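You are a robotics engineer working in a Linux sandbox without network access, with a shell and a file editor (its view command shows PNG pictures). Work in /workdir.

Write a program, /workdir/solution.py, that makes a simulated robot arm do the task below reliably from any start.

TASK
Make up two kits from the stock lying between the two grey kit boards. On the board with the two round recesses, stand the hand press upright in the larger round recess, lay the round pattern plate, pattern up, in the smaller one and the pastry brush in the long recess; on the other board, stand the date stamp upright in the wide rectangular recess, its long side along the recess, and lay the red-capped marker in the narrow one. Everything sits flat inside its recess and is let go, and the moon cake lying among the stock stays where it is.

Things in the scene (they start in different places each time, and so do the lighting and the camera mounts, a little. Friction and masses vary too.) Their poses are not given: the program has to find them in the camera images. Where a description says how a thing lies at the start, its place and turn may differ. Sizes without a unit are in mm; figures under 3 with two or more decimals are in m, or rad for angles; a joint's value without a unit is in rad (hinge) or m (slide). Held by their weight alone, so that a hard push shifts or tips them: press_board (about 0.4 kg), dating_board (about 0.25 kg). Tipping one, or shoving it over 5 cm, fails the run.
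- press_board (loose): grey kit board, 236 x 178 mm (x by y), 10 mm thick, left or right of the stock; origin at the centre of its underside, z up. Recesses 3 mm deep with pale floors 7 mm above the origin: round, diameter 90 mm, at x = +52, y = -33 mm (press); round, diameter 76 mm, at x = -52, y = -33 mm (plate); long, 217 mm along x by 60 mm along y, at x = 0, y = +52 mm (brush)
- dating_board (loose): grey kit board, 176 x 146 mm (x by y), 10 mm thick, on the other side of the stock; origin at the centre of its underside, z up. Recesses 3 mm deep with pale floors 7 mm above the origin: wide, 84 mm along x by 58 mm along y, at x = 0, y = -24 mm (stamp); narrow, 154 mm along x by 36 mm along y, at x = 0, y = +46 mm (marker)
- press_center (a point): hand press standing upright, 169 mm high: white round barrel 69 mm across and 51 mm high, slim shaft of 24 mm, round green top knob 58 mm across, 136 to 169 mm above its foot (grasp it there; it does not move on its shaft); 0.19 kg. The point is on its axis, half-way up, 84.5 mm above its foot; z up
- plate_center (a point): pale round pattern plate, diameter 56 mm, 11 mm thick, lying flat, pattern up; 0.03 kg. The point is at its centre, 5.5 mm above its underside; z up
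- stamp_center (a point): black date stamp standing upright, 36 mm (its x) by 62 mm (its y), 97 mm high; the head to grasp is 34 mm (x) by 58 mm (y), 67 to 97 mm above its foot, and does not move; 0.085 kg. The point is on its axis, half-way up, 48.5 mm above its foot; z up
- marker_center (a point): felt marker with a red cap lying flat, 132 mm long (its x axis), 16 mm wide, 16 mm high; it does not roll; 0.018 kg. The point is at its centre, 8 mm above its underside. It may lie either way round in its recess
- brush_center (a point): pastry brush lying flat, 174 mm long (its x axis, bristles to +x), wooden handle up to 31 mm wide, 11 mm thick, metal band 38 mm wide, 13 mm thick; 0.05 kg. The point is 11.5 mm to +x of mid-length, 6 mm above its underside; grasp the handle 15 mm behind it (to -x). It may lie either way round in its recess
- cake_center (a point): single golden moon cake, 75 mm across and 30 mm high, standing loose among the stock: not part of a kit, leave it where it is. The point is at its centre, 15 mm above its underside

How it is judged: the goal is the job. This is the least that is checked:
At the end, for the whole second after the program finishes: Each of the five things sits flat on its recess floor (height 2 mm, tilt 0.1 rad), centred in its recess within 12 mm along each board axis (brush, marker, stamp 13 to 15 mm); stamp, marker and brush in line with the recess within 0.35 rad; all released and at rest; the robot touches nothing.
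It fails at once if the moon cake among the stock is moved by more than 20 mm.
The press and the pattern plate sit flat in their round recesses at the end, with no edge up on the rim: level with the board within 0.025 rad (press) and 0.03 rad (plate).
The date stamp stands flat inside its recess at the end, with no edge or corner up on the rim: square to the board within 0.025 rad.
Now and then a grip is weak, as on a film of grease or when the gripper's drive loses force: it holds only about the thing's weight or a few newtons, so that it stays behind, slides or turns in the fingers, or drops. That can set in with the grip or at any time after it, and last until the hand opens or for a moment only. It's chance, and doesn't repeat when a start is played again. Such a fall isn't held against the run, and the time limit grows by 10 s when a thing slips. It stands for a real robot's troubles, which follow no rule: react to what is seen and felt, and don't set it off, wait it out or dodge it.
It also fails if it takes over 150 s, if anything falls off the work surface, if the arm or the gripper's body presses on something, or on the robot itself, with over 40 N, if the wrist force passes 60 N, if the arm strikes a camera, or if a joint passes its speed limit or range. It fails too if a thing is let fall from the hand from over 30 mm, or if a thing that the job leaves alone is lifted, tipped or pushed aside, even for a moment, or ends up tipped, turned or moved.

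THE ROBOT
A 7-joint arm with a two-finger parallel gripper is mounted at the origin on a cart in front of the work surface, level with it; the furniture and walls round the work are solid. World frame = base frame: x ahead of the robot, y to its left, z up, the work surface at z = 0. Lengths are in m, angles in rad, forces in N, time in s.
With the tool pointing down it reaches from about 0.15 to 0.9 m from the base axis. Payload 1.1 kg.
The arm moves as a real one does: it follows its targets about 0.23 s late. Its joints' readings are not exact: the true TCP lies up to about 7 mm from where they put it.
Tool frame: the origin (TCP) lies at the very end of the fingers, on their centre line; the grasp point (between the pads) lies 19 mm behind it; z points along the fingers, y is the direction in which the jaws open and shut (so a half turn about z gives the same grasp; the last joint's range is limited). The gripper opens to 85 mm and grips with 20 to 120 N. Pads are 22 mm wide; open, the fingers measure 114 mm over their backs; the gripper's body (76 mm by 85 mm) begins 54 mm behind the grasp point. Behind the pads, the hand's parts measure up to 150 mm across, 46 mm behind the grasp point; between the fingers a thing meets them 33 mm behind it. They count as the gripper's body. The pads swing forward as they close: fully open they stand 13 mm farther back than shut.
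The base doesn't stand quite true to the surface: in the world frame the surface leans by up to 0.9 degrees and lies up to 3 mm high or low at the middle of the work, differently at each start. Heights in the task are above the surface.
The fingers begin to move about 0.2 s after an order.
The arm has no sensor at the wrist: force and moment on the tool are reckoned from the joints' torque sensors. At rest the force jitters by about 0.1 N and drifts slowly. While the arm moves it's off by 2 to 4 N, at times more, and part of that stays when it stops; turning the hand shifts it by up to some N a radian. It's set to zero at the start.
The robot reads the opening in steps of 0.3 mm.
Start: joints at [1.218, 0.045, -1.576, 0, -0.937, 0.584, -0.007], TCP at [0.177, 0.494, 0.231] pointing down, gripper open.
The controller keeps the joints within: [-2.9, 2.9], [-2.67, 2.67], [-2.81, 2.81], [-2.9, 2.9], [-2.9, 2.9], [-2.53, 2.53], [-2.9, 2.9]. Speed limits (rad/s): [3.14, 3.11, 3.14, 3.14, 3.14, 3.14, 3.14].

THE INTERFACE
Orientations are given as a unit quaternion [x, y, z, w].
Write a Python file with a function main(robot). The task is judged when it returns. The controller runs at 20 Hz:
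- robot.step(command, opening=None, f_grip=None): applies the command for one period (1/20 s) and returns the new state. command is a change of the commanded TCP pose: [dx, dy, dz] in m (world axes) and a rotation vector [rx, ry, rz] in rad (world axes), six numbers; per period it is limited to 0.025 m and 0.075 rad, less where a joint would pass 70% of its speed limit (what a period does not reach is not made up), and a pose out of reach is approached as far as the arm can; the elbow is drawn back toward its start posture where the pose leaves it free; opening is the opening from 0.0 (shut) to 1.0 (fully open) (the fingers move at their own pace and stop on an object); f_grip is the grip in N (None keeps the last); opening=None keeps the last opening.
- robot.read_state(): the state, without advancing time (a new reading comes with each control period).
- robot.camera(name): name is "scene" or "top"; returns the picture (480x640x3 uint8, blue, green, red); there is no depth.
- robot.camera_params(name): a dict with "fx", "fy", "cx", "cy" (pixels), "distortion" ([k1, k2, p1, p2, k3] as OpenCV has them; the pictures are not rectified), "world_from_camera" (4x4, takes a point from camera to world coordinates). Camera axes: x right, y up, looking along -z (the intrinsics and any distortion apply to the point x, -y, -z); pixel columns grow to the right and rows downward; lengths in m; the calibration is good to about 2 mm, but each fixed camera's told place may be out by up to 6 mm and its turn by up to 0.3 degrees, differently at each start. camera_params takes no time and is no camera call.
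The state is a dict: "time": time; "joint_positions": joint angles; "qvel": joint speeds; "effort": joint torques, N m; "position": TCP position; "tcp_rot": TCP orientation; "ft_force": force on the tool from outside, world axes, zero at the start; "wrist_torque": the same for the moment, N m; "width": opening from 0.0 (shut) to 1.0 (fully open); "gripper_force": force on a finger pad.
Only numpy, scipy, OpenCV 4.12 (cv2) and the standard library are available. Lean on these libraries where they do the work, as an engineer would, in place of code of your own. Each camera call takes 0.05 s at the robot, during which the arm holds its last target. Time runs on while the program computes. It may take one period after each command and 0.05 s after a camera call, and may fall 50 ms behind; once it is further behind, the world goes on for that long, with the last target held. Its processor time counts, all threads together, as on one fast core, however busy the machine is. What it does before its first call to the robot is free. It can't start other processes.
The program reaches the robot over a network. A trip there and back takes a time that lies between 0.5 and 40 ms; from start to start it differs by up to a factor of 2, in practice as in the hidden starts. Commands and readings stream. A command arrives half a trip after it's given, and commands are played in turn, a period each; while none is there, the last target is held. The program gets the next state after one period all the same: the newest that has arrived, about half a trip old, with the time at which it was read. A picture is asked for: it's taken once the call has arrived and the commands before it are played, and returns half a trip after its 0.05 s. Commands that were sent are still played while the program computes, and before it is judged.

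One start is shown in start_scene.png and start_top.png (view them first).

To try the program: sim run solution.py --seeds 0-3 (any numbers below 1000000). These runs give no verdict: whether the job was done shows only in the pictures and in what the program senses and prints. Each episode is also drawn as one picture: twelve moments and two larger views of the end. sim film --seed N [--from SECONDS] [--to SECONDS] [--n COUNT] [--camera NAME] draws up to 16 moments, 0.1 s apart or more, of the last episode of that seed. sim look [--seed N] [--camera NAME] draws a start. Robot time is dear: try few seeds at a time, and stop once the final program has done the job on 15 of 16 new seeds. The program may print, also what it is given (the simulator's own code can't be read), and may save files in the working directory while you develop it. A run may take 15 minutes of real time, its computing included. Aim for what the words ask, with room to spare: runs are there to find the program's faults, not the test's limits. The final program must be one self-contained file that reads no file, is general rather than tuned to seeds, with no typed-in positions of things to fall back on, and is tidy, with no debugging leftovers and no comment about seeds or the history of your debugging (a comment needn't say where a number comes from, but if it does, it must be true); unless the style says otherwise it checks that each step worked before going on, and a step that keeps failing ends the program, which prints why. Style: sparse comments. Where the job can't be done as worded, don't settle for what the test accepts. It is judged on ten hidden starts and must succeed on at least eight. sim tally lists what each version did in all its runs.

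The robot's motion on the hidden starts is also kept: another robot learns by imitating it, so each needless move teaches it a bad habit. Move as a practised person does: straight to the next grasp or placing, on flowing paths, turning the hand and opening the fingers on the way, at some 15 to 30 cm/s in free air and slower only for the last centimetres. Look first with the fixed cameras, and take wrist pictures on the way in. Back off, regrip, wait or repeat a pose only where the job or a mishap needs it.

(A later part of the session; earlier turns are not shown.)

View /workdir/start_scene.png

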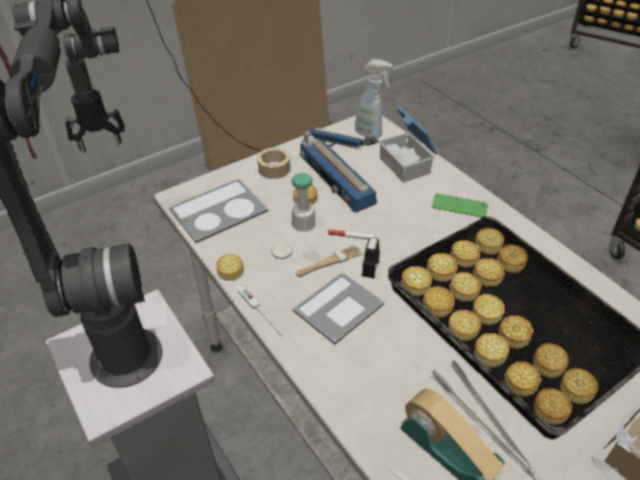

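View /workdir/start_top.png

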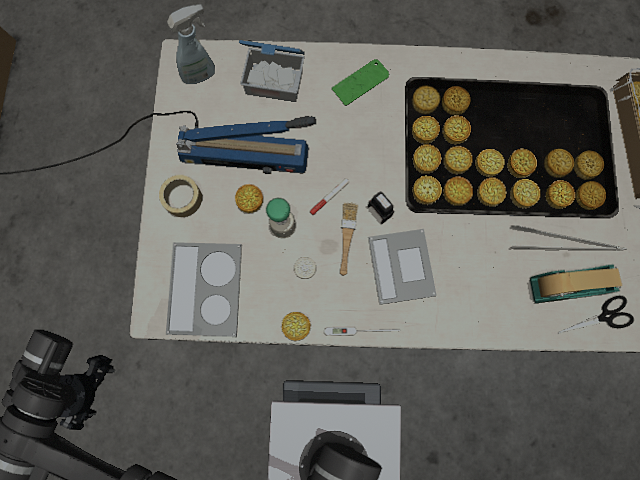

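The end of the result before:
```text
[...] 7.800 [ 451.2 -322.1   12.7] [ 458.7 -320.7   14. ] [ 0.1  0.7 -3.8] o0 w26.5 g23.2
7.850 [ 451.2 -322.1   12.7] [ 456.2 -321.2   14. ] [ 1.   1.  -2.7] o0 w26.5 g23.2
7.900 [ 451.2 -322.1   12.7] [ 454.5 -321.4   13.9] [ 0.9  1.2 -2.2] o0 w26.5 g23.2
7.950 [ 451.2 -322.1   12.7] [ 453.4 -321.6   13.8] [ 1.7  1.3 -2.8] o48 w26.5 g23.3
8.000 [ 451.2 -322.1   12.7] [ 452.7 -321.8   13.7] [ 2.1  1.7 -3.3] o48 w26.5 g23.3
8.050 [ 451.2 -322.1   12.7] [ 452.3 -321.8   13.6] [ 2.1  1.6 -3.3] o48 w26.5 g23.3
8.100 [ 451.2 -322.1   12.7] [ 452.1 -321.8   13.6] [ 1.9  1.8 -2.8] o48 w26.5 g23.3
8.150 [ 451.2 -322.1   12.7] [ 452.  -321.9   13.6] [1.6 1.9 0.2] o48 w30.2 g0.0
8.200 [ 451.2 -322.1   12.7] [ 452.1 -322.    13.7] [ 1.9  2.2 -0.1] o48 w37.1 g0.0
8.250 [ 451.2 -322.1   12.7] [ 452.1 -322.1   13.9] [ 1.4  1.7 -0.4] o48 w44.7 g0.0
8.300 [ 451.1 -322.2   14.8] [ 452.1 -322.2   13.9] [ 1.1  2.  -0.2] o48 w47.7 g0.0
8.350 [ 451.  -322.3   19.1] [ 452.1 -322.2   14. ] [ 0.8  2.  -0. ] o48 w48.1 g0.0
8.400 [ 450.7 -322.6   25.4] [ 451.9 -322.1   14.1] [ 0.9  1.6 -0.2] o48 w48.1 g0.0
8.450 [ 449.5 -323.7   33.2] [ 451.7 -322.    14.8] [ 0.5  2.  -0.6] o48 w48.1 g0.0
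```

```bash
cd /workdir && python3 - <<'E'
import pickle,numpy as np
from scipy.spatial.transform import Rotation as R
np.set_printoptions(precision=2,suppress=True,linewidth=200)
LOG,PICS,P,EV,X=pickle.load(open('data/run_f3b1bd.pkl','rb'))
p=PICS[0][1]['position'].copy();A=R.from_quat(PICS[0][1]['tcp_rot'])
for i,(s,c,o) in enumerate(LOG):
    p=p+c[:3];A=R.from_rotvec(c[3:])*A
    if 10<s['time']<18.2 and i%3==0: print(f"{s['time']:.2f}",(p*1e3).round(),((s['position']-p)*1e3).round(),(R.from_quat(s['tcp_rot'])*A.inv()).as_rotvec(),s['joint_positions'],np.abs(s['qvel']).max().round(1),s['ft_force'].round())
E
```

```text
10.03 [ 413. -302.   10.] [-0.  0.  3.] [0. 0. 0.] [-0.64  0.24 -1.85  0.   -0.76  0.31 -1.9 ] 0.0 [1. 1. 1.]
10.18 [ 413. -302.    8.] [ 0. -0.  3.] [ 0. -0.  0.] [-0.64  0.24 -1.85  0.   -0.75  0.31 -1.9 ] 0.0 [1. 1. 1.]
10.33 [ 413. -302.    7.] [ 1. -1.  4.] [-0. -0.  0.] [-0.64  0.24 -1.85  0.   -0.75  0.3  -1.9 ] 0.0 [0. 2. 1.]
10.48 [ 414. -302.   12.] [ 0. -0. -2.] [-0. -0.  0.] [-0.64  0.24 -1.85  0.   -0.75  0.3  -1.9 ] 0.0 [-2.  4. 19.]
10.69 [ 414. -302.   12.] [ 0. -0. -2.] [-0. -0.  0.] [-0.64  0.24 -1.85  0.   -0.75  0.3  -1.9 ] 0.0 [2. 0. 2.]
10.84 [ 414. -302.   24.] [ -0.   0. -15.] [-0. -0.  0.] [-0.64  0.24 -1.85  0.   -0.75  0.3  -1.9 ] 0.0 [1. 1. 0.]
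10.99 [ 420. -298.   44.] [ -7.  -3. -28.] [0.   0.   0.01] [-0.64  0.23 -1.84  0.   -0.76  0.32 -1.9 ] 0.1 [ 0.  1. -1.]
11.14 [ 445. -281.   49.] [-28. -21. -14.] [-0.02  0.01  0.07] [-0.63  0.21 -1.82  0.   -0.78  0.34 -1.88] 0.2 [ 0.  0. -0.]
11.29 [ 473. -262.   52.] [-38. -31.  -4.] [-0.05  0.02  0.2 ] [-0.61  0.21 -1.8   0.01 -0.78  0.35 -1.8 ] 0.8 [0. 1. 0.]
11.44 [ 493. -247.   53.] [-34. -27.   0.] [-0.06  0.03  0.26] [-0.58  0.22 -1.76  0.04 -0.78  0.37 -1.66] 1.0 [0. 1. 1.]
11.59 [ 511. -235.   55.] [-30. -23.   1.] [-0.05  0.04  0.27] [-0.56  0.24 -1.75  0.08 -0.78  0.37 -1.49] 1.1 [ 1.  1. -0.]
11.74 [ 528. -223.   56.] [-28. -21.   1.] [-0.04  0.05  0.28] [-0.54  0.24 -1.75  0.12 -0.77  0.36 -1.31] 1.1 [ 0.  1. -1.]
11.89 [ 544. -212.   58.] [-24. -21.   1.] [-0.03  0.06  0.28] [-0.53  0.23 -1.75  0.15 -0.75  0.33 -1.13] 1.2 [ 1.  1. -0.]
12.04 [ 560. -201.   59.] [-24. -20.   1.] [-0.02  0.06  0.28] [-0.5   0.22 -1.78  0.17 -0.73  0.29 -0.94] 1.3 [ 1.  1. -0.]
12.19 [ 576. -190.   60.] [-24. -19.   1.] [-0.01  0.07  0.27] [-0.47  0.2  -1.81  0.17 -0.7   0.25 -0.72] 1.5 [ 1.  2. -0.]
12.34 [ 594. -177.   62.] [-25. -21.   0.] [0.01 0.07 0.27] [-0.41  0.18 -1.83  0.14 -0.68  0.2  -0.47] 1.7 [ 1.  3. -0.]
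12.49 [ 614. -163.   64.] [-30. -23.  -0.] [0.02 0.07 0.27] [-0.34  0.17 -1.85  0.06 -0.65  0.16 -0.18] 2.0 [2. 3. 0.]
12.64 [ 642. -144.   65.] [-41. -31.   1.] [0.03 0.07 0.29] [-0.26  0.17 -1.86 -0.06 -0.63  0.13  0.14] 2.1 [3. 2. 1.]
12.79 [ 667. -127.   63.] [-47. -34.   4.] [0.03 0.05 0.21] [-0.17  0.2  -1.84 -0.2  -0.62  0.13  0.46] 1.9 [1. 2. 1.]
12.94 [ 673. -122.   44.] [-28. -21.  22.] [0.01 0.03 0.12] [-0.1   0.25 -1.8  -0.3  -0.61  0.15  0.7 ] 1.1 [4. 3. 0.]
13.09 [ 673. -122.   26.] [-14. -11.  29.] [0.01 0.02 0.08] [-0.06  0.29 -1.78 -0.36 -0.6   0.15  0.82] 0.5 [3. 3. 1.]
13.24 [ 673. -122.   16.] [-10.  -9.  22.] [0.01 0.02 0.06] [-0.05  0.33 -1.77 -0.38 -0.58  0.14  0.87] 0.2 [4. 2. 1.]
13.39 [ 673. -122.   12.] [-7. -8. 15.] [0.01 0.01 0.06] [-0.05  0.35 -1.78 -0.4  -0.57  0.13  0.9 ] 0.1 [3. 3. 1.]
13.54 [ 673. -122.   12.] [-8. -7.  5.] [0.01 0.01 0.06] [-0.04  0.36 -1.78 -0.41 -0.57  0.12  0.91] 0.1 [3. 3. 1.]
13.69 [ 673. -122.   12.] [-8. -7.  1.] [0.01 0.01 0.06] [-0.04  0.37 -1.78 -0.41 -0.56  0.11  0.91] 0.0 [3. 3. 1.]
13.84 [ 673. -122.   12.] [-8. -6.  0.] [0.01 0.01 0.06] [-0.04  0.37 -1.78 -0.41 -0.56  0.11  0.91] 0.0 [3. 3. 2.]
13.99 [ 673. -122.   14.] [-8. -6. -2.] [0.01 0.01 0.06] [-0.04  0.37 -1.78 -0.41 -0.56  0.11  0.91] 0.0 [3. 3. 1.]
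14.14 [ 673. -122.   34.] [ -8.  -6. -22.] [0.01 0.01 0.06] [-0.04  0.37 -1.78 -0.41 -0.56  0.11  0.91] 0.1 [3. 3. 1.]
14.29 [ 671. -126.   62.] [-10.  -2. -42.] [0.   0.02 0.07] [-0.04  0.35 -1.78 -0.4  -0.58  0.12  0.9 ] 0.2 [ 4.  2. -3.]
14.44 [ 656. -147.   72.] [  7.  18. -25.] [-0.01  0.    0.07] [-0.05  0.31 -1.77 -0.37 -0.6   0.14  0.86] 0.3 [ 4.  4. -2.]
14.59 [ 633. -180.   76.] [ 22.  37. -10.] [-0.04 -0.04  0.07] [-0.08  0.28 -1.77 -0.33 -0.61  0.16  0.79] 0.6 [ 4.  4. -2.]
14.74 [ 610. -213.   79.] [25. 43. -8.] [-0.07 -0.08  0.07] [-0.15  0.25 -1.76 -0.25 -0.64  0.18  0.66] 0.9 [ 5.  3. -1.]
14.89 [ 587. -246.   83.] [26. 43. -6.] [-0.09 -0.1   0.06] [-0.25  0.25 -1.72 -0.16 -0.67  0.24  0.51] 1.0 [ 4.  5. -1.]
15.04 [ 564. -279.   87.] [27. 43. -3.] [-0.09 -0.11  0.06] [-0.35  0.27 -1.66 -0.07 -0.7   0.31  0.36] 0.8 [ 4.  4. -0.]
15.19 [ 546. -305.   90.] [23. 35. -2.] [-0.05 -0.08  0.06] [-0.44  0.31 -1.59 -0.02 -0.74  0.39  0.25] 0.6 [ 5.  4. -0.]
15.34 [ 536. -319.   92.] [13. 21. -0.] [-0.01 -0.04  0.06] [-0.51  0.34 -1.54  0.01 -0.76  0.45  0.17] 0.4 [5. 2. 0.]
15.49 [ 531. -327.   93.] [ 5. 10.  1.] [ 0.01 -0.02  0.06] [-0.55  0.36 -1.51  0.02 -0.78  0.48  0.12] 0.2 [4. 3. 0.]
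15.64 [ 528. -331.   93.] [-1.  3.  0.] [ 0.02 -0.01  0.06] [-0.58  0.37 -1.5   0.02 -0.78  0.5   0.09] 0.1 [5. 3. 0.]
16.02 [ 535. -320.   92.] [-16. -16.   1.] [0.03 0.   0.06] [-0.6   0.37 -1.49  0.03 -0.79  0.51  0.08] 0.0 [5. 3. 0.]
16.17 [ 554. -294.   89.] [-31. -38.   4.] [0.05 0.03 0.05] [-0.59  0.37 -1.49  0.03 -0.79  0.51  0.09] 0.2 [4. 0. 1.]
16.32 [ 577. -260.   85.] [-39. -50.   3.] [0.09 0.07 0.05] [-0.55  0.37 -1.51  0.02 -0.78  0.48  0.13] 0.4 [4. 1. 1.]
16.47 [ 600. -227.   81.] [-42. -54.   3.] [0.12 0.11 0.05] [-0.48  0.34 -1.56  0.01 -0.75  0.42  0.2 ] 0.5 [3. 1. 1.]
16.62 [ 623. -194.   77.] [-43. -56.   3.] [0.12 0.12 0.05] [-0.39  0.3  -1.63 -0.04 -0.72  0.35  0.3 ] 0.7 [ 3.  2. -0.]
16.77 [ 645. -161.   73.] [-44. -57.   3.] [0.1  0.12 0.05] [-0.3   0.27 -1.7  -0.11 -0.68  0.27  0.44] 0.9 [3. 2. 1.]
16.92 [ 666. -132.   67.] [-42. -54.   4.] [0.07 0.09 0.05] [-0.2   0.26 -1.75 -0.21 -0.65  0.21  0.59] 1.0 [ 4.  2. -1.]
17.07 [ 673. -122.   49.] [-27. -32.  22.] [0.03 0.04 0.06] [-0.11  0.26 -1.76 -0.29 -0.63  0.18  0.73] 0.7 [ 3.  3. -0.]
17.22 [ 673. -122.   29.] [-13. -13.  30.] [0.02 0.02 0.06] [-0.06  0.29 -1.76 -0.34 -0.61  0.16  0.81] 0.4 [3. 3. 0.]
17.37 [ 673. -122.   18.] [-10.  -7.  22.] [0.01 0.02 0.06] [-0.05  0.32 -1.77 -0.37 -0.59  0.14  0.86] 0.2 [2. 4. 1.]
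17.52 [ 673. -122.   12.] [-9. -7. 13.] [0.01 0.02 0.06] [-0.05  0.35 -1.78 -0.39 -0.58  0.12  0.88] 0.1 [3. 2. 1.]
17.67 [ 673. -122.   12.] [-9. -7.  4.] [0.01 0.02 0.06] [-0.05  0.36 -1.78 -0.4  -0.57  0.11  0.89] 0.1 [3. 3. 1.]
17.82 [ 673. -122.   12.] [-9. -6.  1.] [0.01 0.01 0.06] [-0.04  0.37 -1.78 -0.4  -0.57  0.11  0.9 ] 0.0 [3. 3. 1.]
17.97 [ 673. -122.   12.] [-9. -6.  0.] [0.01 0.01 0.06] [-0.04  0.37 -1.79 -0.41 -0.57  0.11  0.9 ] 0.0 [2. 3. 1.]
18.12 [ 673. -122.   14.] [-9. -6. -2.] [0.01 0.01 0.06] [-0.04  0.37 -1.79 -0.41 -0.57  0.11  0.9 ] 0.0 [3. 3. 2.]
```

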